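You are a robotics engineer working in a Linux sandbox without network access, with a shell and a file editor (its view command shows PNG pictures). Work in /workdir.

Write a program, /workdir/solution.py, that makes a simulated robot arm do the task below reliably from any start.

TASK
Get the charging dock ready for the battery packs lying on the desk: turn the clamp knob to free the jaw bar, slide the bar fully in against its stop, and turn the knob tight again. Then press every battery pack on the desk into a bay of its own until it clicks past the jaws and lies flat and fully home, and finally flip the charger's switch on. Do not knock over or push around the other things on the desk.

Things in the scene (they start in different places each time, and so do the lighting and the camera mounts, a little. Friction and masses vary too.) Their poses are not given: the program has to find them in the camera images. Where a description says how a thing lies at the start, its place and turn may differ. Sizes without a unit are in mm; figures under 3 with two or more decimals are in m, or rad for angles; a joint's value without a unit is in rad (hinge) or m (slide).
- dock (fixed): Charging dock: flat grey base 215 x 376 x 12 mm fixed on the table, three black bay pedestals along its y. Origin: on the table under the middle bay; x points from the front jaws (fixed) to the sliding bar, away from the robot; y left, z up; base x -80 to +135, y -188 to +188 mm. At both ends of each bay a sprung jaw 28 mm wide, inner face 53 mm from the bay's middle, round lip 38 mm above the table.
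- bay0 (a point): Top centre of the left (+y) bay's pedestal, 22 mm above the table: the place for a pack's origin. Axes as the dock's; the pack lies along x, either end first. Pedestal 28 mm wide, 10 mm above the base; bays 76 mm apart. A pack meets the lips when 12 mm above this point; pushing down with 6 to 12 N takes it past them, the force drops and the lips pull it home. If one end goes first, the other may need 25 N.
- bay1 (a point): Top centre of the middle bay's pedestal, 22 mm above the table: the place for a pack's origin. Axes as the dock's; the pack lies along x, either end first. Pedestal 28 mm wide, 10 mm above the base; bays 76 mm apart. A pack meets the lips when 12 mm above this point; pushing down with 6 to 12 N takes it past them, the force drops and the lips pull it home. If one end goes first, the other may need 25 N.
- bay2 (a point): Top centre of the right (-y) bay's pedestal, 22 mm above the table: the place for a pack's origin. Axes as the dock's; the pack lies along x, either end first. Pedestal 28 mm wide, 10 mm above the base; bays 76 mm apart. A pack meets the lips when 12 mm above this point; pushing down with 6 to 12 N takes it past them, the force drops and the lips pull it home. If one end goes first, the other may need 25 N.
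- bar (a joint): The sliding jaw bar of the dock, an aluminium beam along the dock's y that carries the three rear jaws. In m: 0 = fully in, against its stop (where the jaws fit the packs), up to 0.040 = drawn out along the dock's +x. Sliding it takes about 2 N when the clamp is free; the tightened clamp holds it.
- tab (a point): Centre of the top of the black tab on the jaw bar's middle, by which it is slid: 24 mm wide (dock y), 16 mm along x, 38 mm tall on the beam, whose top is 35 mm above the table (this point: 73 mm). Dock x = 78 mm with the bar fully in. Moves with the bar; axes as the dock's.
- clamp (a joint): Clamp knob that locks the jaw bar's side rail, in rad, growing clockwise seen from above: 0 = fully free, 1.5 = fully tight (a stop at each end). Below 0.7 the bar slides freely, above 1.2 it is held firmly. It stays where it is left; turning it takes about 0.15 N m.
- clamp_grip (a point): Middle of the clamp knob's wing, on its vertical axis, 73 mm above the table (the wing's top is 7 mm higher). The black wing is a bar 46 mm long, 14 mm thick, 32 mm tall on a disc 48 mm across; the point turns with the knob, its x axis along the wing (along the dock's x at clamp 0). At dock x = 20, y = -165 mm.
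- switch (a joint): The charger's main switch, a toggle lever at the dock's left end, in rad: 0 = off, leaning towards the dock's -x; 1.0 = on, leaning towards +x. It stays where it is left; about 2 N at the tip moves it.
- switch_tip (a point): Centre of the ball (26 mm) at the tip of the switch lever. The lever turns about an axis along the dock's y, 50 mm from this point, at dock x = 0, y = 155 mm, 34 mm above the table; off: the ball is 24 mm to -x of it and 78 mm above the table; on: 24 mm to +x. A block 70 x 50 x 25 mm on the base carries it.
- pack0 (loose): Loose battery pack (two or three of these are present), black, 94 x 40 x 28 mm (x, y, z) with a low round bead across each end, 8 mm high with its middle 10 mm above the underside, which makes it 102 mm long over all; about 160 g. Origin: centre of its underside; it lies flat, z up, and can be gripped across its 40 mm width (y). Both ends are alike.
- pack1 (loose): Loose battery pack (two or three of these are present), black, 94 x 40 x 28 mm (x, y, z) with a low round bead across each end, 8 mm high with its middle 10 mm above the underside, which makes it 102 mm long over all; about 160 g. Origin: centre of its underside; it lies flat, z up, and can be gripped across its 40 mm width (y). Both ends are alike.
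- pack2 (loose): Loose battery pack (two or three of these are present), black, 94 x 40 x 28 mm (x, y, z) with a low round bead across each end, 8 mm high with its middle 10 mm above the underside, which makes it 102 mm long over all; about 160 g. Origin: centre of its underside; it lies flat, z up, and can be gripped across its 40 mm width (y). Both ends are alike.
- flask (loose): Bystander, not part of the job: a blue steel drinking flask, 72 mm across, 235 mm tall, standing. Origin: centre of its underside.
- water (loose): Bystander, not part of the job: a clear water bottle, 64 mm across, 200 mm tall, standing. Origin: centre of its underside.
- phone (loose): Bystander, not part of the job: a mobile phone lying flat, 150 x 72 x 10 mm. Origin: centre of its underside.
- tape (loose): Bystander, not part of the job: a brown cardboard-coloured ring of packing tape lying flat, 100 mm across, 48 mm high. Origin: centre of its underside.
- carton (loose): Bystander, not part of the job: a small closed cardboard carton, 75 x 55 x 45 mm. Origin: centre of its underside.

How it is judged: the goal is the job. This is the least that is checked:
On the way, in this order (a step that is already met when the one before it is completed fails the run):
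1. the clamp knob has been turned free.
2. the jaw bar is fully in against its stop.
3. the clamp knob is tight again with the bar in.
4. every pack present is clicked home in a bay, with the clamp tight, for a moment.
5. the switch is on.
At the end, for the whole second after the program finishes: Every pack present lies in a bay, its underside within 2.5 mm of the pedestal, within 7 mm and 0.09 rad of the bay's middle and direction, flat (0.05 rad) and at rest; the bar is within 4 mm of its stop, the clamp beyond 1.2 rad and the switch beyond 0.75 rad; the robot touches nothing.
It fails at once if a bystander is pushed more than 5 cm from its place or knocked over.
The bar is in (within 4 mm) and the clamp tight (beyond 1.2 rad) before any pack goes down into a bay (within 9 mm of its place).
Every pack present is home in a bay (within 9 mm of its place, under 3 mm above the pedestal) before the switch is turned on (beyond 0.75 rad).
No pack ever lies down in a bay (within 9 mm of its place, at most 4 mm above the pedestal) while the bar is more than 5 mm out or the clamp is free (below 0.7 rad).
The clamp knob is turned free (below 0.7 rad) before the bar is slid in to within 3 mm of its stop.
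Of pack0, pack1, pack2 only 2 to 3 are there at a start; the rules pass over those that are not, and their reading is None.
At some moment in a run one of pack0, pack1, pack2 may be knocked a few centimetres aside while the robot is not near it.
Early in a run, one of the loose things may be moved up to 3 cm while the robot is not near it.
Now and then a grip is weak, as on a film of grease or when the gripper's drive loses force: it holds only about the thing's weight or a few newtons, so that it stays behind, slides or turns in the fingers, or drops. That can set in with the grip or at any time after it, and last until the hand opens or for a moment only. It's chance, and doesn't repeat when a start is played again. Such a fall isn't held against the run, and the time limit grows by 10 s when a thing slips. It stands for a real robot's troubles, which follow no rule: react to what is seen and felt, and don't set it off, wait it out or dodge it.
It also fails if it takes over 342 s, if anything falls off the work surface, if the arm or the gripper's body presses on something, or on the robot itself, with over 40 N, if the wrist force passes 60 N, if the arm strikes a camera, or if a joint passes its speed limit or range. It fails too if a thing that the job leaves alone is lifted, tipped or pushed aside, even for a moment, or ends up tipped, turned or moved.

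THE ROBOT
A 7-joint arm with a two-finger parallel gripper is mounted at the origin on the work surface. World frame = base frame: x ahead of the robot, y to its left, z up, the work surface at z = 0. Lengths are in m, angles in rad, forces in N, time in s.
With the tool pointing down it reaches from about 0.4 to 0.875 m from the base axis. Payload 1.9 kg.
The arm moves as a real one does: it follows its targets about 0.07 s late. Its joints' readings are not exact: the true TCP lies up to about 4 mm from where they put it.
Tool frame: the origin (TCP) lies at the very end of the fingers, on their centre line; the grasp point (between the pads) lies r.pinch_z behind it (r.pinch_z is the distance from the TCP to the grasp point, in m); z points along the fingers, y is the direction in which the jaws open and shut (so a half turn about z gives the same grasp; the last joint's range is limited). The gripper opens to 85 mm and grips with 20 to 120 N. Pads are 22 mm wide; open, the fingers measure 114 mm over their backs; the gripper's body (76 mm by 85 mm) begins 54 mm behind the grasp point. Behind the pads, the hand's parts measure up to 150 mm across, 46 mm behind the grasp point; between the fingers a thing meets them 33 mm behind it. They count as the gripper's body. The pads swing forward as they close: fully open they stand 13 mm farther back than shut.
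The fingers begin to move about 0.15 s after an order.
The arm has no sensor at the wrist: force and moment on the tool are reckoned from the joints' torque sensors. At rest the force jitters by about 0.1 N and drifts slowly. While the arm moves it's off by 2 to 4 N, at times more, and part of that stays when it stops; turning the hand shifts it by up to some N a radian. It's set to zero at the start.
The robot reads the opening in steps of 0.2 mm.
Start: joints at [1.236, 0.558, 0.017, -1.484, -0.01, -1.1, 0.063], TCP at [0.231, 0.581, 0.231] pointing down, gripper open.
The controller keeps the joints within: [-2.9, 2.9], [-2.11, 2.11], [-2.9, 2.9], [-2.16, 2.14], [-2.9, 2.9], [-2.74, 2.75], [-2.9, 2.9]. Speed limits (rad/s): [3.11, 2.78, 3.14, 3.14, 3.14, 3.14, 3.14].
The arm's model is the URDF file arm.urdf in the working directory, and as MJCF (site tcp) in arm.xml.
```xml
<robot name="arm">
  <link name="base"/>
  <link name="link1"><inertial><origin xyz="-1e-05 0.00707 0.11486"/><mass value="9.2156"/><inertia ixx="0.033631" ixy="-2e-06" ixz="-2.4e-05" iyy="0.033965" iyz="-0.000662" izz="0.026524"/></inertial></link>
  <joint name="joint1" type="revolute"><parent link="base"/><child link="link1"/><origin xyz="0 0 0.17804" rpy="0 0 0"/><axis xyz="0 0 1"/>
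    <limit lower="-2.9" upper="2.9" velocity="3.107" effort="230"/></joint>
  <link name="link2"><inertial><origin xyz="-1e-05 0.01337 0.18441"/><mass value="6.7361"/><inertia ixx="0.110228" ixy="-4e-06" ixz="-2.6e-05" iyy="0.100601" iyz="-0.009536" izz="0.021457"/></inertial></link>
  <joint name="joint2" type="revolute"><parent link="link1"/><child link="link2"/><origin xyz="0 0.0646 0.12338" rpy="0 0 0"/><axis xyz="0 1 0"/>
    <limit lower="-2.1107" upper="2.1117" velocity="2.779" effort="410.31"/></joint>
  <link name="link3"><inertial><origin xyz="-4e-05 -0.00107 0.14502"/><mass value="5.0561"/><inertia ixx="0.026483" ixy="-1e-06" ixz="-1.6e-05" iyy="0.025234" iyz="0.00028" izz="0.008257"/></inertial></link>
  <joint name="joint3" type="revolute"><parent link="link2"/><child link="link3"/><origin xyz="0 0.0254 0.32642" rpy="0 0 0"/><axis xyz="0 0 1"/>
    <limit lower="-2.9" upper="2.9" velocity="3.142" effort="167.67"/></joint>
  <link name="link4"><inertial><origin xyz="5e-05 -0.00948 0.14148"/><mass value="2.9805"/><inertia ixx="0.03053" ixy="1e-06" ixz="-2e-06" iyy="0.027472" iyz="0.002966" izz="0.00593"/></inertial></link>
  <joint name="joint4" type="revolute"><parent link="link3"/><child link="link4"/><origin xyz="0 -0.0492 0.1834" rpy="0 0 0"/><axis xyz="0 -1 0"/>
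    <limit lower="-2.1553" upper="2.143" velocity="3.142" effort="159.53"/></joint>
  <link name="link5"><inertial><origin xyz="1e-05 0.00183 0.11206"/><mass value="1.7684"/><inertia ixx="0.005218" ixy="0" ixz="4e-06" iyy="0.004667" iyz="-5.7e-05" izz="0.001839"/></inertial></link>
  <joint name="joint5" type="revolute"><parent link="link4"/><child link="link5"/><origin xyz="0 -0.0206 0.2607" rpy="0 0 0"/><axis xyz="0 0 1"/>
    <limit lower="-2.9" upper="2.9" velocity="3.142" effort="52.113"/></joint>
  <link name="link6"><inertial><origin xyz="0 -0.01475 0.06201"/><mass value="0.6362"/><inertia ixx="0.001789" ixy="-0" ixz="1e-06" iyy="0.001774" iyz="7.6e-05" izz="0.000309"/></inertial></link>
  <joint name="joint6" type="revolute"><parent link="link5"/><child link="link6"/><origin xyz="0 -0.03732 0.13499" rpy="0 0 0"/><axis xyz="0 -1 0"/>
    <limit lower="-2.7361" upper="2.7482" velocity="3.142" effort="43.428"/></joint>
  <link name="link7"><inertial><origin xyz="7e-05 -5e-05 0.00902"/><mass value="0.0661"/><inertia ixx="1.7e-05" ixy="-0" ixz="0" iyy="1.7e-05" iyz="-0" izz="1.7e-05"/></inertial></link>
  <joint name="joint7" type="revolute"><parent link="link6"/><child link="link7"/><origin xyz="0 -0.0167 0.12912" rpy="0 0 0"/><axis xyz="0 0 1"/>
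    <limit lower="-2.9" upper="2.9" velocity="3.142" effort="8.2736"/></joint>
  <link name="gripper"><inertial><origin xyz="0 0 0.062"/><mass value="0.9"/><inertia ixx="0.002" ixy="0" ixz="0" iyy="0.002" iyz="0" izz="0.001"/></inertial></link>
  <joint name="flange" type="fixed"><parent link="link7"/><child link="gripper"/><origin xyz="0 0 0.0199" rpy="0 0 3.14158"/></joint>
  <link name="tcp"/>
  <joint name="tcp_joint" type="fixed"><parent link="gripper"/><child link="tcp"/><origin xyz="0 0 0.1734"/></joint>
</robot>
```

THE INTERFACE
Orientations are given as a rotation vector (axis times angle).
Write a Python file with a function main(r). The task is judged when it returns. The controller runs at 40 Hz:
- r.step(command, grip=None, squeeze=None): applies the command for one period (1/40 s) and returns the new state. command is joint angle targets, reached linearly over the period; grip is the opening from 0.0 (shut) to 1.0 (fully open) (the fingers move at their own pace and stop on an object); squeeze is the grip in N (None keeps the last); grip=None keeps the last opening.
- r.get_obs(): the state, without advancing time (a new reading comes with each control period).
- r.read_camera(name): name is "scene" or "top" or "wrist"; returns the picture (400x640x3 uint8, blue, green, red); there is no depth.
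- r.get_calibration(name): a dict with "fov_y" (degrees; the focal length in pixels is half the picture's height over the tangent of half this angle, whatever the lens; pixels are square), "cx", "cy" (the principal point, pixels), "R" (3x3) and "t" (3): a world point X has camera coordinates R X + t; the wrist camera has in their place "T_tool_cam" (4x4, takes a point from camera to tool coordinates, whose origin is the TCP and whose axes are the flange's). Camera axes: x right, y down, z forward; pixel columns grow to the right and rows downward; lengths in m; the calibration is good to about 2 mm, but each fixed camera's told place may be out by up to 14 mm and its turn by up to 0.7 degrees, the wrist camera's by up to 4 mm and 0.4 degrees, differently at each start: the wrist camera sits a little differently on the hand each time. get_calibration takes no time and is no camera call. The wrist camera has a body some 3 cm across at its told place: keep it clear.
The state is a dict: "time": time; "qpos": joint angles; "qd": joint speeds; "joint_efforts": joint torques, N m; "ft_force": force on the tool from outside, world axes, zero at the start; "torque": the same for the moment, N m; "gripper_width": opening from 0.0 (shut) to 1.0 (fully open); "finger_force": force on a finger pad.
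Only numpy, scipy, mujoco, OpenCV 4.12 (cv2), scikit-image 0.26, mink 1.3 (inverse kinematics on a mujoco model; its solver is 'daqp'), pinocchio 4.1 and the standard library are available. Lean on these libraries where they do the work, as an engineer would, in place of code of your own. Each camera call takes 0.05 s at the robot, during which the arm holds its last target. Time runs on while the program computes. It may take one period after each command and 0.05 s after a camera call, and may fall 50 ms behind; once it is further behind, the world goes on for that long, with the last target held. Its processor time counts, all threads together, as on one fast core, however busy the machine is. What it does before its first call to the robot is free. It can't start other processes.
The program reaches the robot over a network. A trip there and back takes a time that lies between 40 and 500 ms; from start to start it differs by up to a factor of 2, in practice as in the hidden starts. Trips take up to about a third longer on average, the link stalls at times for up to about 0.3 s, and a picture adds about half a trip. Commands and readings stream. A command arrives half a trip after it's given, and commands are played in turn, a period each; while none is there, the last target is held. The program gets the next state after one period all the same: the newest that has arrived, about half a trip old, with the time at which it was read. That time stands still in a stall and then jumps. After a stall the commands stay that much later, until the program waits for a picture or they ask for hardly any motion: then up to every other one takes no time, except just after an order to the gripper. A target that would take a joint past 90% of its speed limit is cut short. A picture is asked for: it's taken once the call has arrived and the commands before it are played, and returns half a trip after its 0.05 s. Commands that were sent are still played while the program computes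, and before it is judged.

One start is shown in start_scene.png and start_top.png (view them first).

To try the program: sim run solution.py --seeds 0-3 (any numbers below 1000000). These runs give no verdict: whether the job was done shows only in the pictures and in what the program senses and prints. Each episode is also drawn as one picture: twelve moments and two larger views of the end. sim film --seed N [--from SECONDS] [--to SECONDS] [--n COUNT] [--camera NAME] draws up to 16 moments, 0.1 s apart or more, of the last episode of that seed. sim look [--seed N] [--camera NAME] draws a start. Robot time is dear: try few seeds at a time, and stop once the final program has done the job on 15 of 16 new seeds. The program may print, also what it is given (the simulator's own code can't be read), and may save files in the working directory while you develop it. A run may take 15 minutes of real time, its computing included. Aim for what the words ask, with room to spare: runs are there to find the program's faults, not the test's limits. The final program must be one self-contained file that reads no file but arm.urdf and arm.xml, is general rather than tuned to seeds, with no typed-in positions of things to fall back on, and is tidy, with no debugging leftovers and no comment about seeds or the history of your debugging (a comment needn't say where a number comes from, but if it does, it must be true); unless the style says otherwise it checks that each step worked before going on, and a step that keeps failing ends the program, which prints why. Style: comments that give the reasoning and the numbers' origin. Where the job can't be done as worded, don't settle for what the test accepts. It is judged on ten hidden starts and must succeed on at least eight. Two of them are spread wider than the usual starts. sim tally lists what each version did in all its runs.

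View /workdir/start_scene.png

View /workdir/start_top.png

```bash
cd /workdir; ls -la; cat arm.xml; sim --help; nproc; free -g
```

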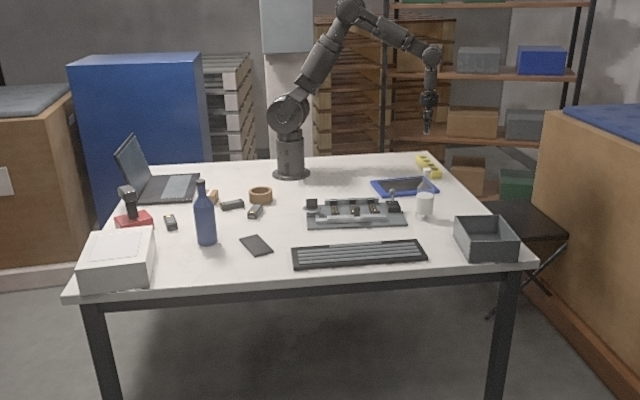

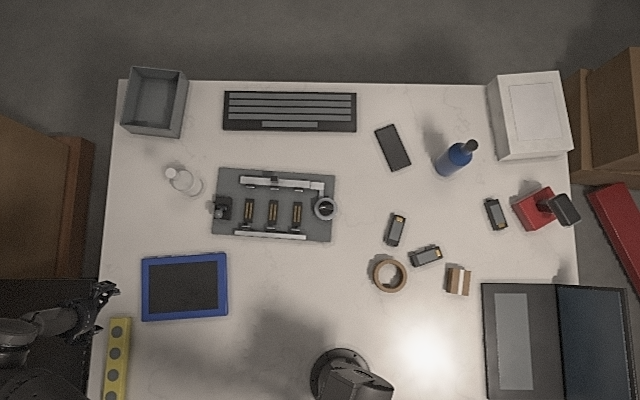

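```text
total 700
drwxr-xr-x  3 agent agent   4096 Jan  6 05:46 .
drwxr-xr-x 23 root  root    4096 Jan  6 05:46 ..
-rw-r--r--  1 agent agent   3485 Jan  1  1970 arm.urdf
-rw-r--r--  1 agent agent   2421 Jan  1  1970 arm.xml
drwxr-xr-x  2 agent agent   4096 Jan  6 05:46 pics
-rw-r--r--  1 agent agent 333069 Jan  1  1970 start_scene.png
-rw-r--r--  1 agent agent 359189 Jan  1  1970 start_top.png
<mujoco model="arm">
  <compiler angle="radian" eulerseq="XYZ"/>
  <worldbody>
    <body name="link1" pos="0 0 0.17804" euler="0 0 0">
      <joint name="joint1" axis="0 0 1" range="-2.9 2.9" armature="7.27"/>
      <inertial pos="-1e-05 0.00707 0.11486" mass="9.2156" fullinertia="0.033631 0.033965 0.026524 -2e-06 -2.4e-05 -0.000662"/>
      <body name="link2" pos="0 0.0646 0.12338" euler="0 0 0">
        <joint name="joint2" axis="0 1 0" range="-2.1107 2.1117" armature="19.7"/>
        <inertial pos="-1e-05 0.01337 0.18441" mass="6.7361" fullinertia="0.110228 0.100601 0.021457 -4e-06 -2.6e-05 -0.009536"/>
        <body name="link3" pos="0 0.0254 0.32642" euler="0 0 0">
          <joint name="joint3" axis="0 0 1" range="-2.9 2.9" armature="4.04"/>
          <inertial pos="-4e-05 -0.00107 0.14502" mass="5.0561" fullinertia="0.026483 0.025234 0.008257 -1e-06 -1.6e-05 0.00028"/>
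          <body name="link4" pos="0 -0.0492 0.1834" euler="0 0 0">
            <joint name="joint4" axis="0 -1 0" range="-2.1553 2.143" armature="2.44"/>
            <inertial pos="5e-05 -0.00948 0.14148" mass="2.9805" fullinertia="0.03053 0.027472 0.00593 1e-06 -2e-06 0.002966"/>
            <body name="link5" pos="0 -0.0206 0.2607" euler="0 0 0">
              <joint name="joint5" axis="0 0 1" range="-2.9 2.9" armature="0.251"/>
              <inertial pos="1e-05 0.00183 0.11206" mass="1.7684" fullinertia="0.005218 0.004667 0.001839 0 4e-06 -5.7e-05"/>
              <body name="link6" pos="0 -0.03732 0.13499" euler="0 0 0">
                <joint name="joint6" axis="0 -1 0" range="-2.7361 2.7482" armature="0.235"/>
                <inertial pos="0 -0.01475 0.06201" mass="0.6362" fullinertia="0.001789 0.001774 0.000309 -0 1e-06 7.6e-05"/>
                <body name="link7" pos="0 -0.0167 0.12912" euler="0 0 0">
                  <joint name="joint7" axis="0 0 1" range="-2.9 2.9" armature="0.0186"/>
                  <inertial pos="7e-05 -5e-05 0.00902" mass="0.0661" fullinertia="1.7e-05 1.7e-05 1.7e-05 -0 0 -0"/>
                  <body name="gripper" pos="0 0 0.0199" euler="0 0 3.14158">
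                    <inertial pos="0 0 0.062" mass="0.9" diaginertia="0.002 0.002 0.001"/>
                    <site name="tcp" pos="0 0 0.1734"/>
                  </body>
                </body>
              </body>
            </body>
          </body>
        </body>
      </body>
    </body>
  </worldbody>
</mujoco>usage: sim [-h] {run,look,film,tally} ...

positional arguments:
  {run,look,film,tally}

options:
  -h, --help            show this help message and exit
4
               total        used        free      shared  buff/cache   available
Mem:               7           0           7           0           0           7
Swap:              0           0           0
```

```bash
cd /workdir; for c in run look film tally; do sim $c --help; done; ls pics; python -V; python -c "import mujoco;print(mujoco.__version__)"; pip list 2>/dev/null | head -50
```

```bash
cd /workdir; for s in 1 2 3 4 5 6; do sim look --seed $s --camera top; done; sim look --seed 1 --camera wrist; ls pics
```

```text
usage: sim run [-h] [--seeds SEEDS] [--film] program

positional arguments:
  program

options:
  -h, --help     show this help message and exit
  --seeds SEEDS
  --film
usage: sim look [-h] [--seed SEED] [--camera CAMERA]

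options:
  -h, --help       show this help message and exit
  --seed SEED
  --camera CAMERA
usage: sim film [-h] [--seed SEED] [--from START] [--to STOP] [--n N]
                [--camera CAMERA]

options:
  -h, --help       show this help message and exit
  --seed SEED
  --from START
  --to STOP
  --n N
  --camera CAMERA
usage: sim tally [-h] [program]

positional arguments:
  program

options:
  -h, --help  show this help message and exit
Python 3.13.15
3.10.0
```

```text
picture: /workdir/pics/look_1.png
picture: /workdir/pics/look_2.png
picture: /workdir/pics/look_3.png
picture: /workdir/pics/look_4.png
picture: /workdir/pics/look_5.png
picture: /workdir/pics/look_6.png
picture: /workdir/pics/look_7.png
look_1.png
look_2.png
look_3.png
look_4.png
look_5.png
look_6.png
look_7.png
```

```bash
cd /workdir; python -c "
import cv2,numpy as np
im=[cv2.imread(f'pics/look_{i}.png') for i in range(1,8)]
print([i.shape for i in im])
cv2.imwrite('/tmp/m.png',np.vstack([np.hstack(im[0:2]),np.hstack(im[2:4]),np.hstack(im[4:6])]))"
```

View /tmp/m.png

View /workdir/pics/look_7.png

```text
[(400, 640, 3), (400, 640, 3), (400, 640, 3), (400, 640, 3), (400, 640, 3), (400, 640, 3), (400, 640, 3)]
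```

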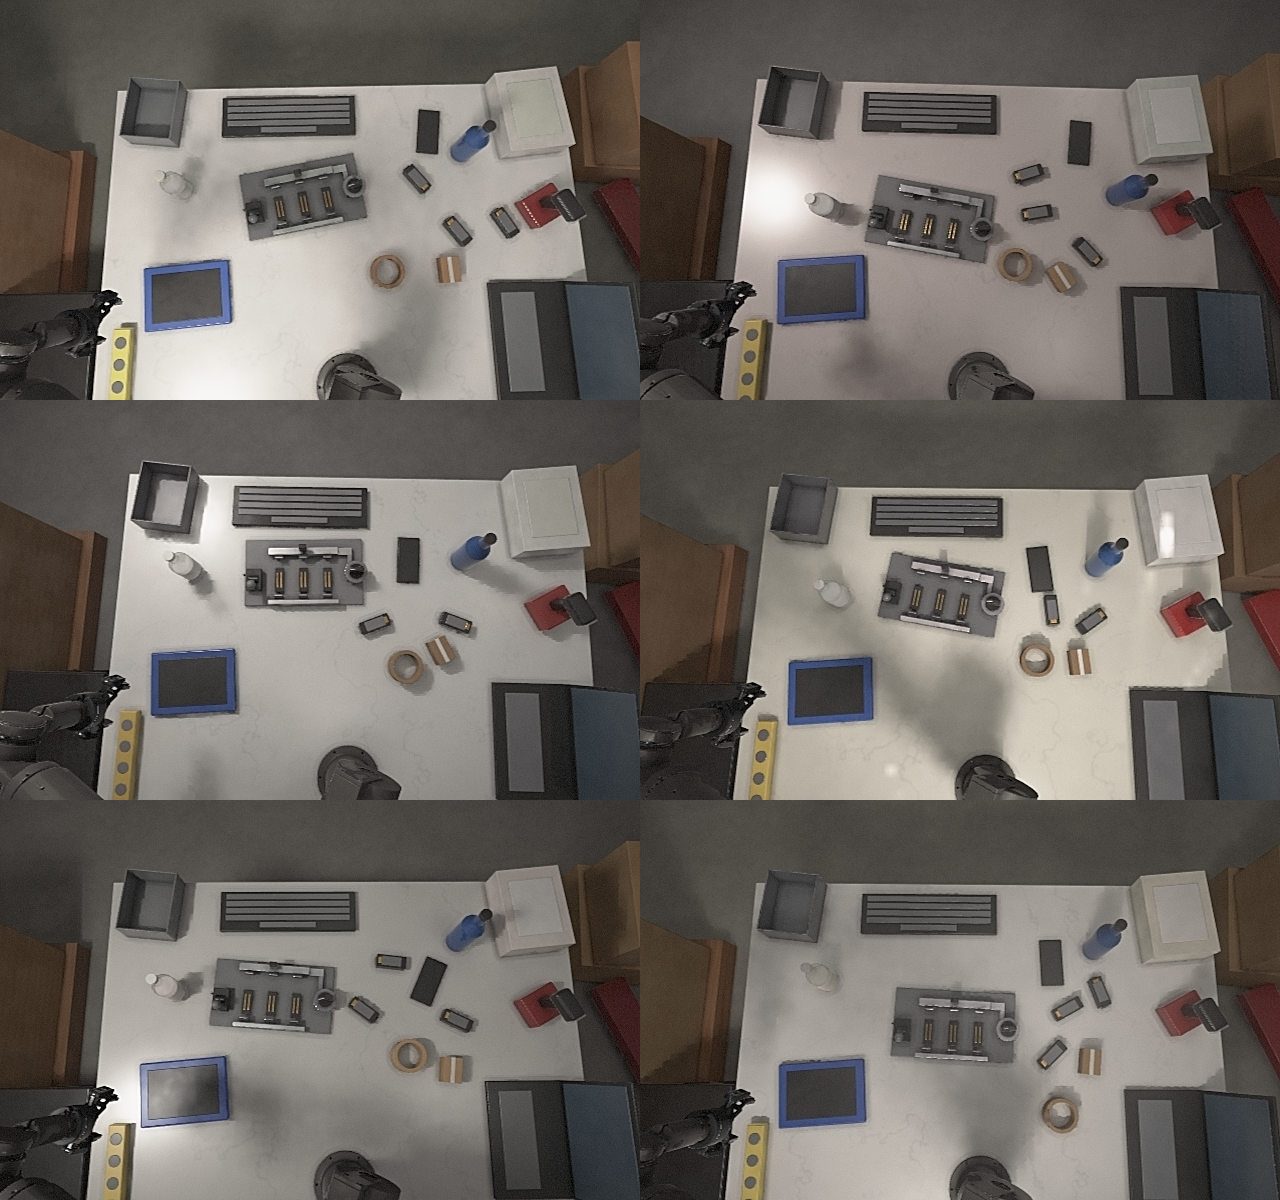

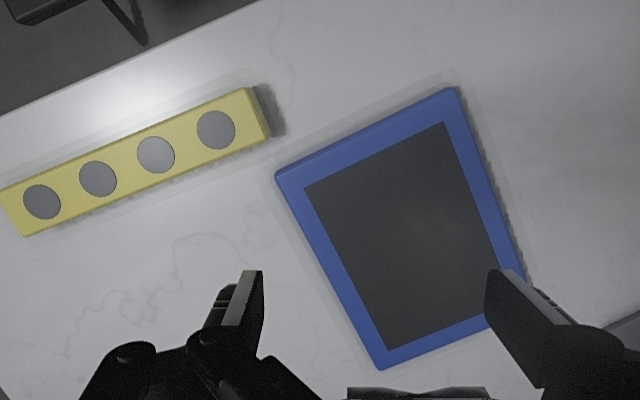

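```bash
mkdir -p /workdir/dev; cd /workdir; cat > dev/p0.py <<'E'
import numpy as np
def main(r):
    np.set_printoptions(precision=4,suppress=True)
    for n in ['scene','top','wrist']: print(n,r.get_calibration(n))
    print(r.pinch_z, r.get_obs(), [a for a in dir(r) if not a.startswith('_')])
    q=r.get_obs()['qpos']
    for i in range(12): print(r.step(q)['time'],end=' ')
    r.read_camera('top'); print(r.get_obs()['time'])
    for i in range(12): print(r.step(q)['time'],end=' ')
E
time sim run dev/p0.py --seeds 1
```

```text
seed 1: ran (2.14 s)
  peaks (forces smoothed over 0.04 s; joint_speed as a share of its limit): {'wrist_N': 0.02, 'joint_speed': 0.0}
  printed:
    scene {'fov_y': 42.85721261845754, 'cx': 316.83311026962457, 'cy': 203.15995604931229, 'R': array([[ 0.1081,  0.9941,  0.0124],
           [ 0.3851, -0.0304, -0.9224],
           [-0.9165,  0.1045, -0.3861]]), 't': array([-0.1288, -0.1513,  2.4414])}
    top {'fov_y': 54.50367623214904, 'cx': 325.03556364693895, 'cy': 200.34072513404155, 'R': array([[-0.0196, -0.9998, -0.0096],
           [-0.984 ,  0.021 , -0.1771],
           [ 0.1773,  0.006 , -0.9841]]), 't': array([0.0842, 0.5346, 1.1401])}
    wrist {'fov_y': 56.012227276243046, 'cx': 316.606018940163, 'cy': 200.87177524783257, 'T_tool_cam': array([[-0.0006, -0.9579, -0.2872,  0.0723],
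           [ 1.    , -0.001 ,  0.0012, -0.0252],
           [-0.0014, -0.2871,  0.9579, -0.1434],
           [ 0.    ,  0.    ,  0.    ,  1.    ]])}
    0.0187 {'time': 0.0, 'qpos': array([ 1.2362,  0.5589,  0.0174, -1.4848, -0.0102, -1.0996,  0.0626]), 'qd': array([-0.0021, -0.0003,  0.0025,  0.0017,  0.0014,  0.0024,  0.0012]), 'joint_efforts': array([ -0.0124, -50.7651,  -2.4335,  14.985 ,  -0.7142,  -0.0032,
             0.0043]), 'ft_force': array([0., 0., 0.]), 'torque': array([ 0.0051, -0.0117,  0.0034]), 'finger_force': 0.0, 'gripper_width': 1.0009133489461357} ['MotionError', 'get_calibration', 'get_obs', 'pinch_z', 'read_camera', 'step']
    0.0 0.0083 0.0417 0.0667 0.0917 0.1083 0.1417 0.15 0.1833 0.2083 0.2333 0.25 0.4583
    0.475 0.5 0.525 0.5583 0.575 0.6 0.6333 0.6583 0.6833 0.6917 0.7167 0.7583 
seed 1 drawn, picture: /workdir/pics/film_1_1.png
1 run

real	0m5.071s
user	0m0.038s
sys	0m0.010s
```

```bash
cd /workdir; cat > dev/survey.py <<'E'
import numpy as np, mujoco, pickle, cv2, time
from scipy.spatial.transform import Rotation as Rot
m=mujoco.MjModel.from_xml_path('arm.xml'); d=mujoco.MjData(m)
def fk(q):
    d.qpos[:]=q; mujoco.mj_kinematics(m,d); mujoco.mj_comPos(m,d)
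    T=np.eye(4); T[:3,:3]=d.site_xmat[0].reshape(3,3); T[:3,3]=d.site_xpos[0]; return T
def down(yaw):
    c,s=np.cos(yaw),np.sin(yaw); return np.array([[c,s,0],[s,-c,0],[0,0,-1.]])
def ik(q,p,R):
    q=q.copy()
    for i in range(5):
        T=fk(q); e=np.r_[p-T[:3,3],Rot.from_matrix(R@T[:3,:3].T).as_rotvec(),-q[2]*0.01]
        J=np.zeros((7,7)); mujoco.mj_jacSite(m,d,J[:3],J[3:6],0); J[6,2]=1
        q+=np.linalg.solve(J,e)
    return q
def main(r):
    np.set_printoptions(precision=4,suppress=True)
    cal={n:r.get_calibration(n) for n in ['scene','top','wrist']}
    S={'q':np.array(r.get_obs()['qpos'])}
    T=fk(S['q']); print(T); S['x']=np.r_[T[:3,3],np.arctan2(T[1,0],T[0,0])]
    out={'cal':cal,'top':r.read_camera('top'),'scene':r.read_camera('scene'),'v':[],'log':[]}
    def st(g=None):
        o=r.step(S['q'],grip=g); out['log'].append((S['q'].copy(),o)); return o
    def go(x):
        x=np.array(x); x0=S['x']; n=int(40*max(np.linalg.norm(x[:3]-x0[:3])/0.25,abs(x[3]-x0[3])/1.0,0.8))
        for i in range(1,n+1):
            s=i/n; s=s**3*(10-15*s+6*s*s); y=x0+(x-x0)*s
            S['q']=ik(S['q'],y[:3],down(y[3])); st()
        S['x']=x
    def snap(g=None):
        for i in range(14 if g is None else 50): st(g)
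        im=r.read_camera('wrist'); os_=[st() for i in range(6)]
        out['v'].append(dict(im=im,q=np.mean([o['qpos'] for o in os_],0),qc=S['q'].copy(),w=os_[-1]['gripper_width']))
        print(S['x'],fk(out['v'][-1]['q'])[:3,3]-S['x'][:3],os_[-1]['ft_force'])
    y0=np.round((S['x'][3]-1.2)/np.pi)*np.pi; print(y0)
    go(np.r_[S['x'][:2],0.34,S['x'][3]])
    go([0.45,0.35,0.34,y0+0.5])
    for x in [[0.55,0.12,0.32,0],[0.55,0.12,0.2,0.2],[0.55,0.12,0.13,0.2],[0.57,0.0,0.13,0.2],[0.52,0.24,0.14,0.2],[0.55,0.15,0.2,1.77],[0.57,0.02,0.13,1.77],[0.55,0.12,0.13,1.77],[0.55,0.12,0.2,-1.37],[0.55,0.2,0.13,-1.37],[0.45,0.1,0.11,0.2],[0.5,0.0,0.32,0],[0.5,-0.3,0.32,0],[0.6,-0.21,0.32,0],[0.6,-0.21,0.12,0.6]]:
        x[3]+=y0; go(x); snap()
    snap(0.5); snap(0.0)
    out['top2']=r.read_camera('top')
    pickle.dump(out,open('dev/survey1.pkl','wb'))
E
time sim run dev/survey.py --seeds 1
```

```text
seed 1: ran (34.04 s)
  peaks (forces smoothed over 0.04 s; joint_speed as a share of its limit): {'wrist_N': 3.05, 'joint_speed': 0.65}
  printed:
    [[ 0.3689  0.9295 -0.0006  0.2304]
     [ 0.9295 -0.3689 -0.0015  0.5806]
     [-0.0016 -0.     -1.      0.2304]
     [ 0.      0.      0.      1.    ]]
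    -0.0
    [0.55 0.12 0.32 0.  ] [ 0.     -0.0012 -0.0002] [-4.8868  1.4539 -1.0616]
    [0.55 0.12 0.2  0.2 ] [ 0.0001  0.     -0.0007] [-3.5571  0.3303  1.0522]
    [0.55 0.12 0.13 0.2 ] [-0.0004 -0.0001 -0.0006] [-3.2154  0.4324  0.3207]
    [0.57 0.   0.13 0.2 ] [-0.      0.0003 -0.0001] [-3.9494  0.2569  0.3376]
    [0.52 0.24 0.14 0.2 ] [-0.0005  0.0004 -0.0003] [-4.0627  0.1533  0.7244]
    [0.55 0.15 0.2  1.77] [ 0.0002 -0.0004  0.    ] [1.9057 2.141  0.1322]
    [0.57 0.02 0.13 1.77] [ 0.0005 -0.0016  0.001 ] [ 2.216   3.1615 -0.7594]
    [0.55 0.12 0.13 1.77] [-0.0007  0.0013 -0.0002] [ 1.539   2.0825 -0.479 ]
    [ 0.55  0.12  0.2  -1.37] [-0.0001 -0.0001 -0.    ] [-5.9449  4.2761 -0.4855]
    [ 0.55  0.2   0.13 -1.37] [-0.0004  0.002  -0.0004] [-6.0592  4.0582  0.1964]
    [0.45 0.1  0.11 0.2 ] [-0.0001  0.0003  0.0002] [-3.0774 -0.0903  0.8125]
    [0.5  0.   0.32 0.  ] [-0.0001 -0.0006 -0.0001] [-5.0558  1.0444 -0.3664]
    [ 0.5  -0.3   0.32  0.  ] [0.0002 0.0003 0.0005] [-4.4799  0.6263 -0.1523]
    [ 0.6  -0.21  0.32  0.  ] [-0.0004 -0.0007 -0.0013] [-4.8194  0.4202  0.0128]
    [ 0.6  -0.21  0.12  0.6 ] [0.0007 0.0001 0.0011] [-2.606  -0.119   0.2747]
    [ 0.6  -0.21  0.12  0.6 ] [ 0.0002  0.0006 -0.0001] [-1.7313  0.8557 -0.2415]
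    [ 0.6  -0.21  0.12  0.6 ] [ 0.0002  0.0006 -0.0001] [-2.1568  0.8003 -0.2355]
seed 1 drawn, picture: /workdir/pics/film_2_1.png
1 run

real	0m58.962s
user	0m0.044s
sys	0m0.017s
```

```bash
cd /workdir; python -c "
import cv2,numpy as np,pickle
o=pickle.load(open('dev/survey1.pkl','rb'))
im=[v['im'] for v in o['v']]+[o['top2']]
for k in range(3):
  s=im[6*k:6*k+6]
  cv2.imwrite(f'/tmp/m{k}.png',np.vstack([np.hstack(s[0:2]),np.hstack(s[2:4]),np.hstack(s[4:6])]))"
```

View /tmp/m0.png

View /tmp/m1.png

View /tmp/m2.png

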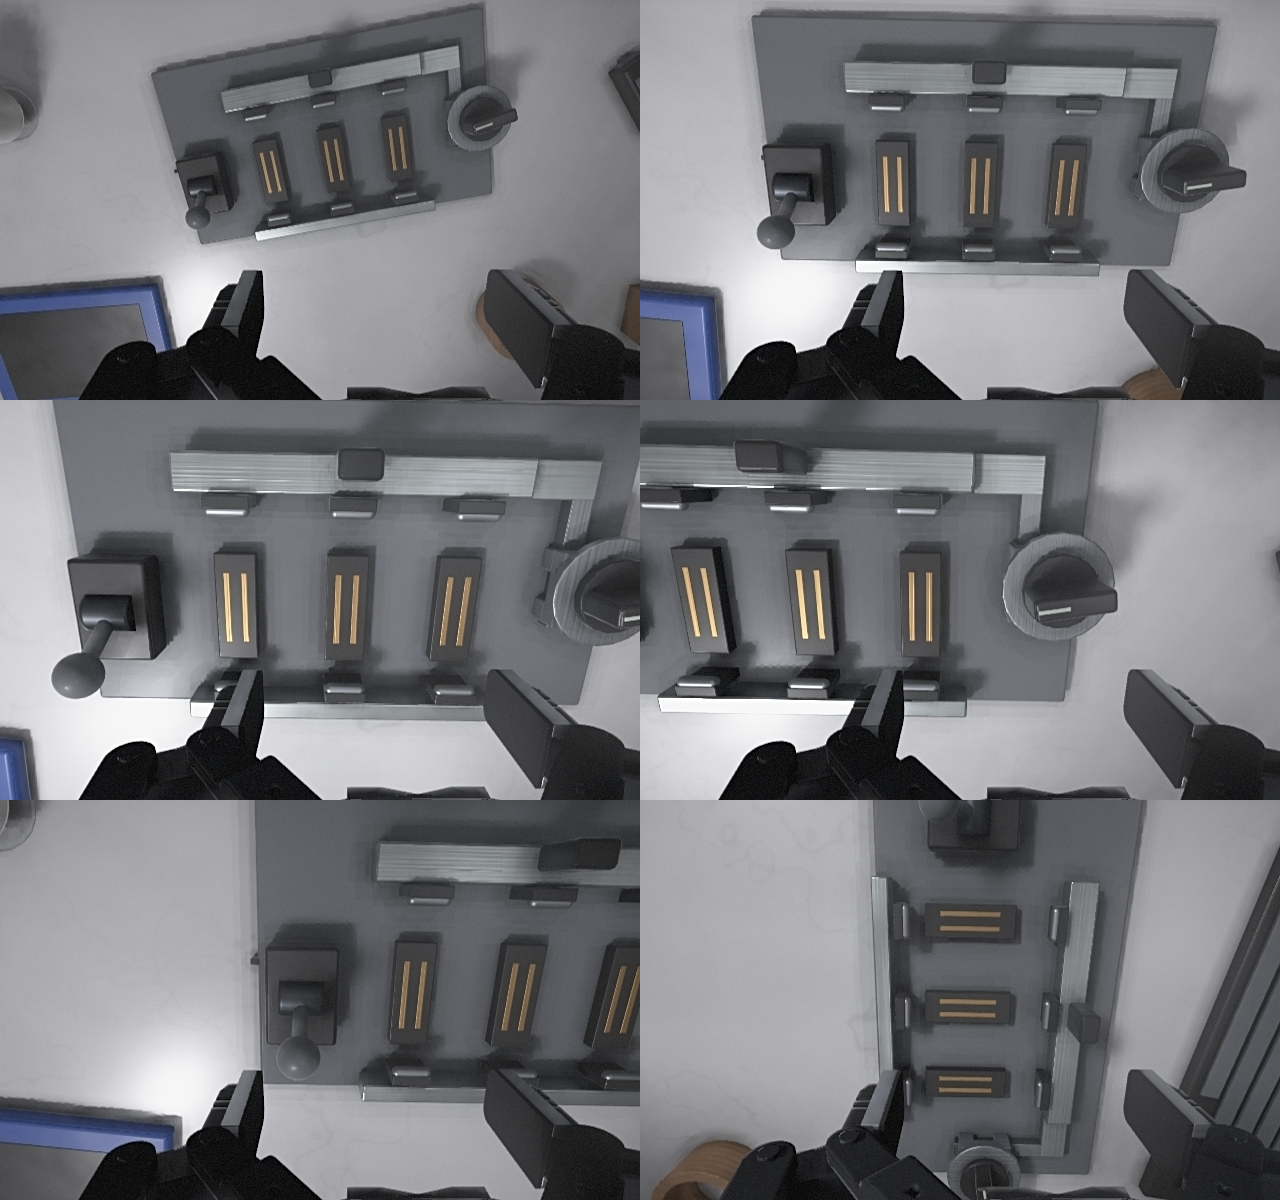

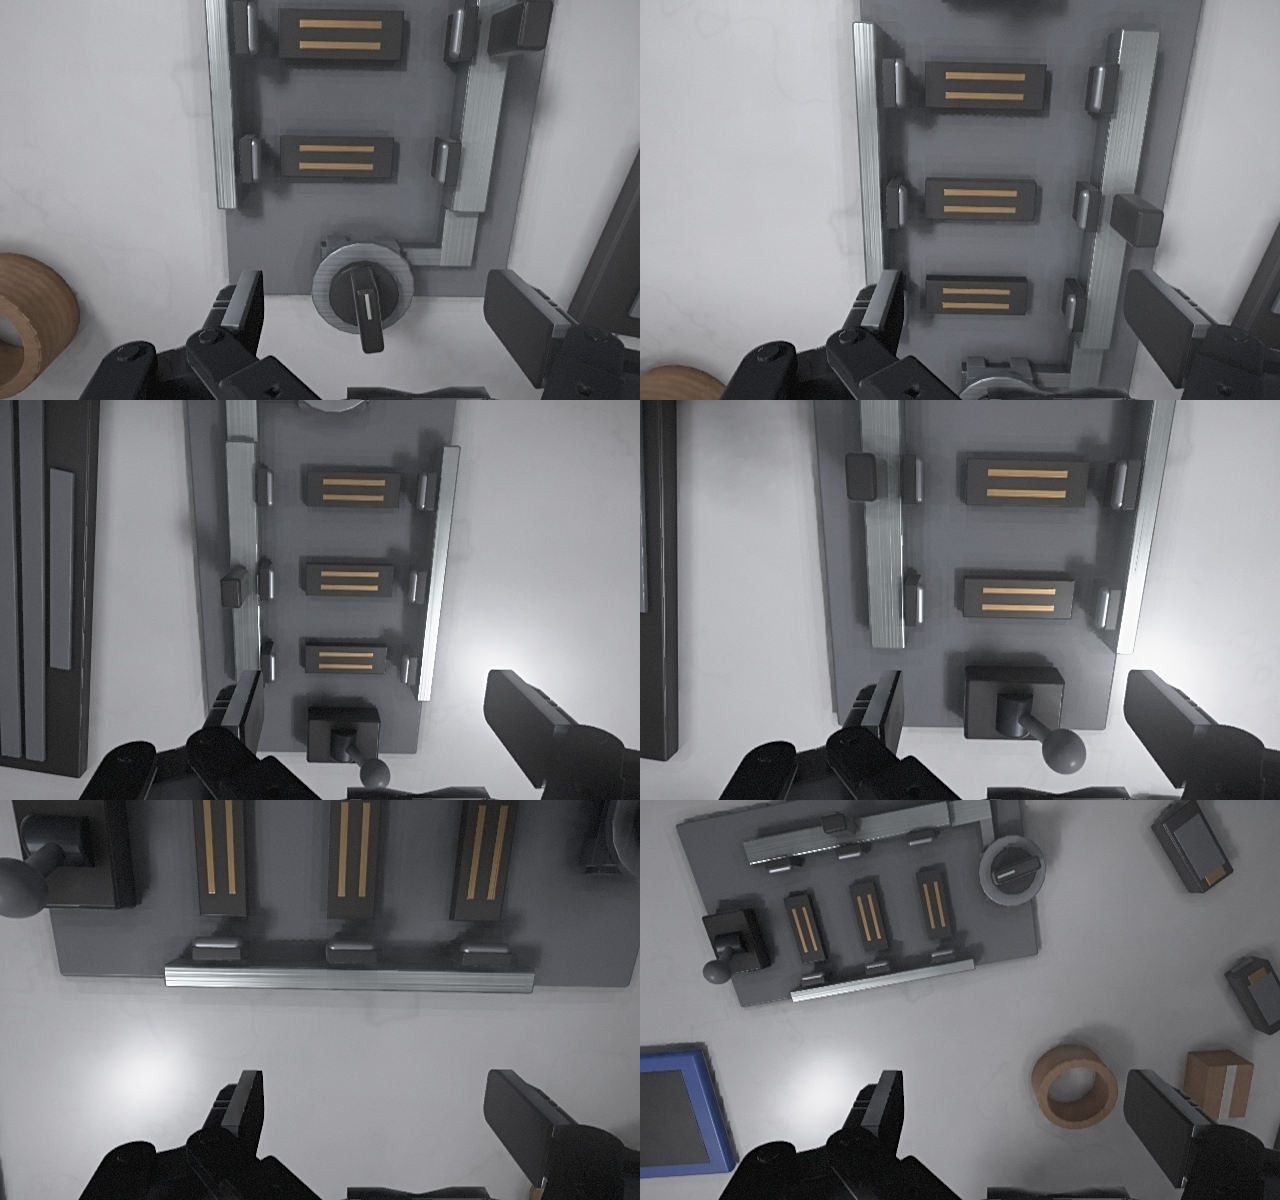

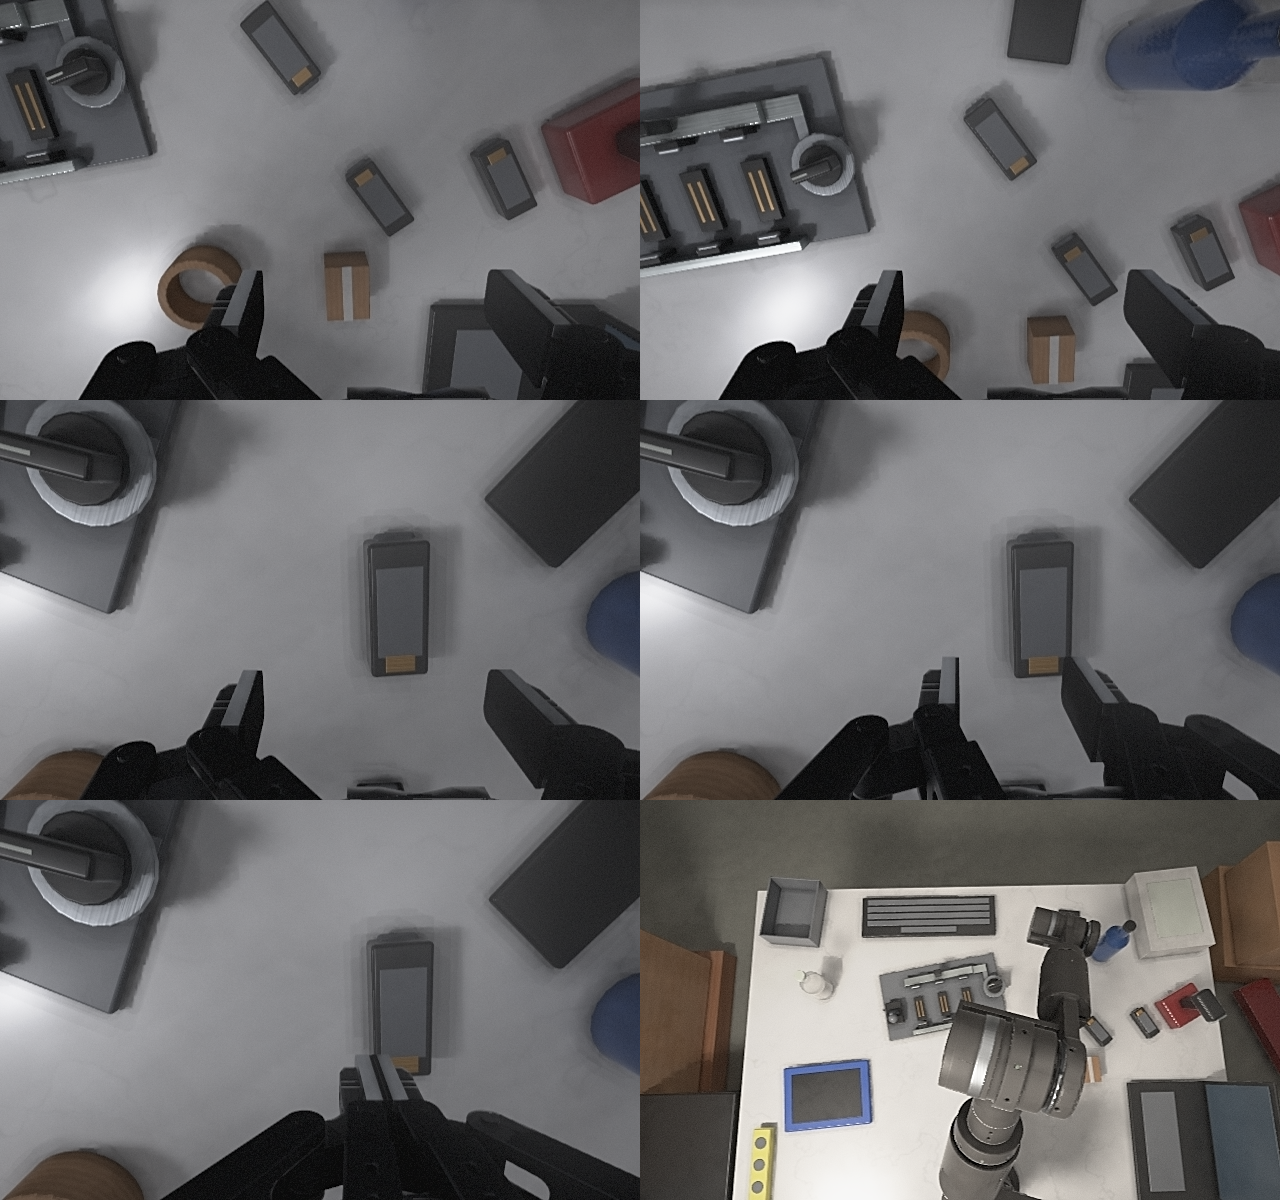

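```bash
cd /workdir; cat > dev/ba.py <<'E'
import sys; sys.path.insert(0,'dev')
from survey import *
from scipy.optimize import least_squares
np.set_printoptions(precision=4,suppress=True,linewidth=150)
o=pickle.load(open('dev/survey1.pkl','rb')); c=o['cal']['wrist']; f=200/np.tan(np.radians(c['fov_y'])/2)
def cam(q,x):
    D=np.eye(4); D[:3,:3]=Rot.from_rotvec(x[3:6]).as_matrix(); D[:3,3]=x[:3]
    return fk(q)@c['T_tool_cam']@D
def proj(T,P,k,fs=0):
    X=(P-T[:3,3])@T[:3,:3]; u=X[:,:2]/X[:,2:]; r2=(u**2).sum(1,keepdims=True)
    return u*(1+k[0]*r2+k[1]*r2**2)*f*(1+fs)+[c['cx'],c['cy']]
def dockP(x,P):
    return P@Rot.from_euler('z',x[2]).as_matrix().T+[x[0],x[1],x[3]]
def strips(im):
    g=im[...,2].astype(float)-im[...,0]
    n,l,s,ce=cv2.connectedComponentsWithStats((g>25).astype(np.uint8)); out=[]
    for i in range(1,n):
        if s[i,4]<40 or s[i,0]<2 or s[i,1]<2 or s[i,0]+s[i,2]>638: continue
        mk=cv2.dilate((l==i).astype(np.uint8),np.ones((3,3)))>0
        ys,xs=np.nonzero(mk); w=np.clip(g[mk],0,None); p=np.c_[xs,ys]; mu=np.average(p,0,w); C=np.cov(p.T,aweights=w); e,v=np.linalg.eigh(C)
        if e[1]/e[0]>16: out.append((mu,v[:,1]*np.sqrt(3*e[1])))
    return out
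def model(x): return np.array([[e*x[1]+x[2],b+s*x[0],0.0225] for b in(.076,0,-.076) for s in(1,-1) for e in(-1,1)])
T=cam(o['v'][1]['q'],np.zeros(6)); pts=[]
for mu,v in strips(o['v'][1]['im']):
    r=T[:3,:3]@np.r_[(mu-[c['cx'],c['cy']])/f,1]; pts.append(T[:3,3]+r*(0.022-T[2,3])/r[2])
pts=np.array(pts); print(pts)
x0=np.r_[pts.mean(0)[:2],0.2,0, np.zeros(6), 0,0, 0.006,0.025,0,0]
obs=[]
for vi,v in enumerate(o['v'][:14]):
    U=proj(cam(v['q'],x0[4:10]),dockP(x0,model(x0[12:])),[0,0]).reshape(6,2,2)
    st=strips(v['im']); 
    if not st: continue
    mus=np.array([s[0] for s in st]); M=U.mean(1)
    best=max(((a-b) for a in mus for b in M if np.linalg.norm(a-b)<25),key=lambda dd:sum(np.linalg.norm(M+dd-mu,axis=1).min()<4 for mu in mus)-np.linalg.norm(dd)*.01)
    for mu,dv in st:
        dd=np.linalg.norm(M+best-mu,axis=1); j=dd.argmin()
        if dd[j]<6:
            if dv@(U[j,1]-U[j,0])<0: dv=-dv
            obs.append((vi,j,np.array([mu-dv,mu+dv])))
def res(x):
    P=dockP(x,model([x[12],x[13],0])).reshape(6,2,3)
    Ts={vi:cam(o['v'][vi]['q'],x[4:10]) for vi in set(a[0] for a in obs)}
    return np.concatenate([(proj(Ts[vi],P[j],x[10:12],x[15])-u).ravel() for vi,j,u in obs]+[[x[14],x[11]*1e3,x[15]*1e4]])
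s=least_squares(res,x0,x_scale=0.01); X=s.x
if __name__=='__main__':
  print(s.x, np.sqrt(np.mean(s.fun**2)))
  R=s.fun[:-3].reshape(-1,2,2)
  for vi in range(14):
    k=[i for i,a in enumerate(obs) if a[0]==vi]
    if k: print(vi,len(k),R[k].mean((0,1)),R[k].reshape(-1,2).std(0))
  L=o['log']; print(np.std([l[1]['qpos'] for l in L[-20:]],0), np.std([l[1]['ft_force'] for l in L[-20:]],0))
  for v in o['v']: print(v['q']-v['qc'], v['qc'])
E
python dev/ba.py
```

```text
[[0.5242 0.2037 0.022 ]
 [0.5261 0.1918 0.022 ]
 [0.5376 0.1284 0.022 ]
 [0.54   0.1166 0.022 ]
 [0.5519 0.0534 0.022 ]
 [0.554  0.0415 0.022 ]]
[ 0.5426  0.1207  0.1752 -0.1966  0.0024 -0.0587  0.1897  0.0033  0.0003  0.0025 -0.0013  0.      0.006   0.0245  0.      0.    ] 0.6776826639765846
0 6 [0.2397 0.4011] [0.1808 0.7726]
1 6 [-0.017  -0.5439] [0.2031 0.4244]
2 6 [-0.1244  0.4576] [0.1373 0.7018]
3 6 [0.0011 0.9586] [0.1466 0.61  ]
4 5 [-0.4575  0.382 ] [0.1072 0.4164]
5 6 [-0.0915 -0.4586] [0.4553 0.167 ]
6 4 [0.6702 0.8176] [0.7286 0.1184]
7 6 [ 0.3623 -0.4235] [0.378  0.1606]
8 6 [-0.2427  0.071 ] [0.4962 0.1216]
9 4 [-0.0599 -1.2461] [0.5128 0.1699]
10 3 [-0.4771 -0.7571] [0.1786 1.6912]
11 6 [0.1263 0.3304] [0.2065 0.9715]
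12 2 [ 0.1948 -0.1369] [0.2251 0.6212]
13 4 [-0.1324 -0.5619] [0.0473 0.1813]
[0. 0. 0. 0. 0. 0. 0.] [0.0621 0.0392 0.0453]
[-0.002   0.0001 -0.0006 -0.0003  0.0008 -0.0001 -0.    ] [ 0.2749  0.3799  0.     -1.5323 -0.     -1.2294  0.275 ]
[ 0.0002  0.0016 -0.0005  0.0005  0.0008  0.0001  0.0001] [ 0.2749  0.4887  0.     -1.6998 -0.     -0.9532  0.0749]
[ 0.0002  0.0008 -0.0005 -0.0004  0.0008  0.0001  0.    ] [ 0.2749  0.5778  0.     -1.7652 -0.     -0.7986  0.0749]
[-0.     -0.0002  0.001  -0.0004 -0.0009  0.0003 -0.0002] [ 0.0594  0.5879  0.     -1.745  -0.     -0.8087 -0.1406]
[ 0.0005  0.0001  0.001  -0.0008 -0.0009  0.     -0.0001] [ 0.4915  0.5783  0.     -1.7294 -0.     -0.8339  0.2915]
[ 0.0001  0.0002 -0.0005  0.0002 -0.0009 -0.0001  0.0001] [ 0.3256  0.5002  0.     -1.6795 -0.     -0.9618 -1.4444]
[-0.002  -0.0014 -0.0005  0.0004 -0.0009 -0.0002 -0.0001] [ 0.0944  0.5884  0.     -1.744  -0.     -0.8092 -1.6756]
[ 0.0027  0.0001 -0.0005 -0.0006  0.0007  0.0001 -0.    ] [ 0.2749  0.5778  0.     -1.7652 -0.     -0.7986 -1.4951]
[-0.0001 -0.0001 -0.0005 -0.0002  0.0007  0.0002  0.0001] [ 0.2749  0.4887  0.     -1.6998 -0.     -0.9532  1.6449]
[ 0.0022  0.0008  0.0009  0.0008  0.0007 -0.0001  0.0002] [ 0.4066  0.6101  0.     -1.7009 -0.     -0.8307  1.7766]
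[ 0.     -0.0008  0.0009 -0.0005 -0.0003  0.0001  0.0001] [ 0.2921  0.4713  0.     -2.0554 -0.     -0.6148  0.0921]
[-0.0015 -0.0004  0.0008 -0.0007 -0.0009  0.0003  0.    ] [ 0.0677  0.2643  0.     -1.6984 -0.     -1.1789  0.0677]
[ 0.0004 -0.0008  0.0007 -0.     -0.0009 -0.0001 -0.0001] [-0.4824  0.4175  0.     -1.4749 -0.     -1.2493 -0.4824]
[ 0.0005  0.0023 -0.0015  0.     -0.0009 -0.0002 -0.    ] [-0.2834  0.518   0.     -1.3133  0.     -1.3103 -0.2834]
[ 0.0005 -0.0013 -0.0003  0.001   0.0007 -0.0005  0.0002] [-0.2834  0.6981  0.     -1.5551  0.     -0.8884 -0.8834]
[ 0.0005  0.0002  0.0002  0.      0.0007 -0.      0.    ] [-0.2834  0.6981  0.     -1.5551  0.     -0.8884 -0.8834]
[ 0.0005  0.0002  0.0002  0.      0.0007 -0.      0.    ] [-0.2834  0.6981  0.     -1.5551  0.     -0.8884 -0.8834]
```

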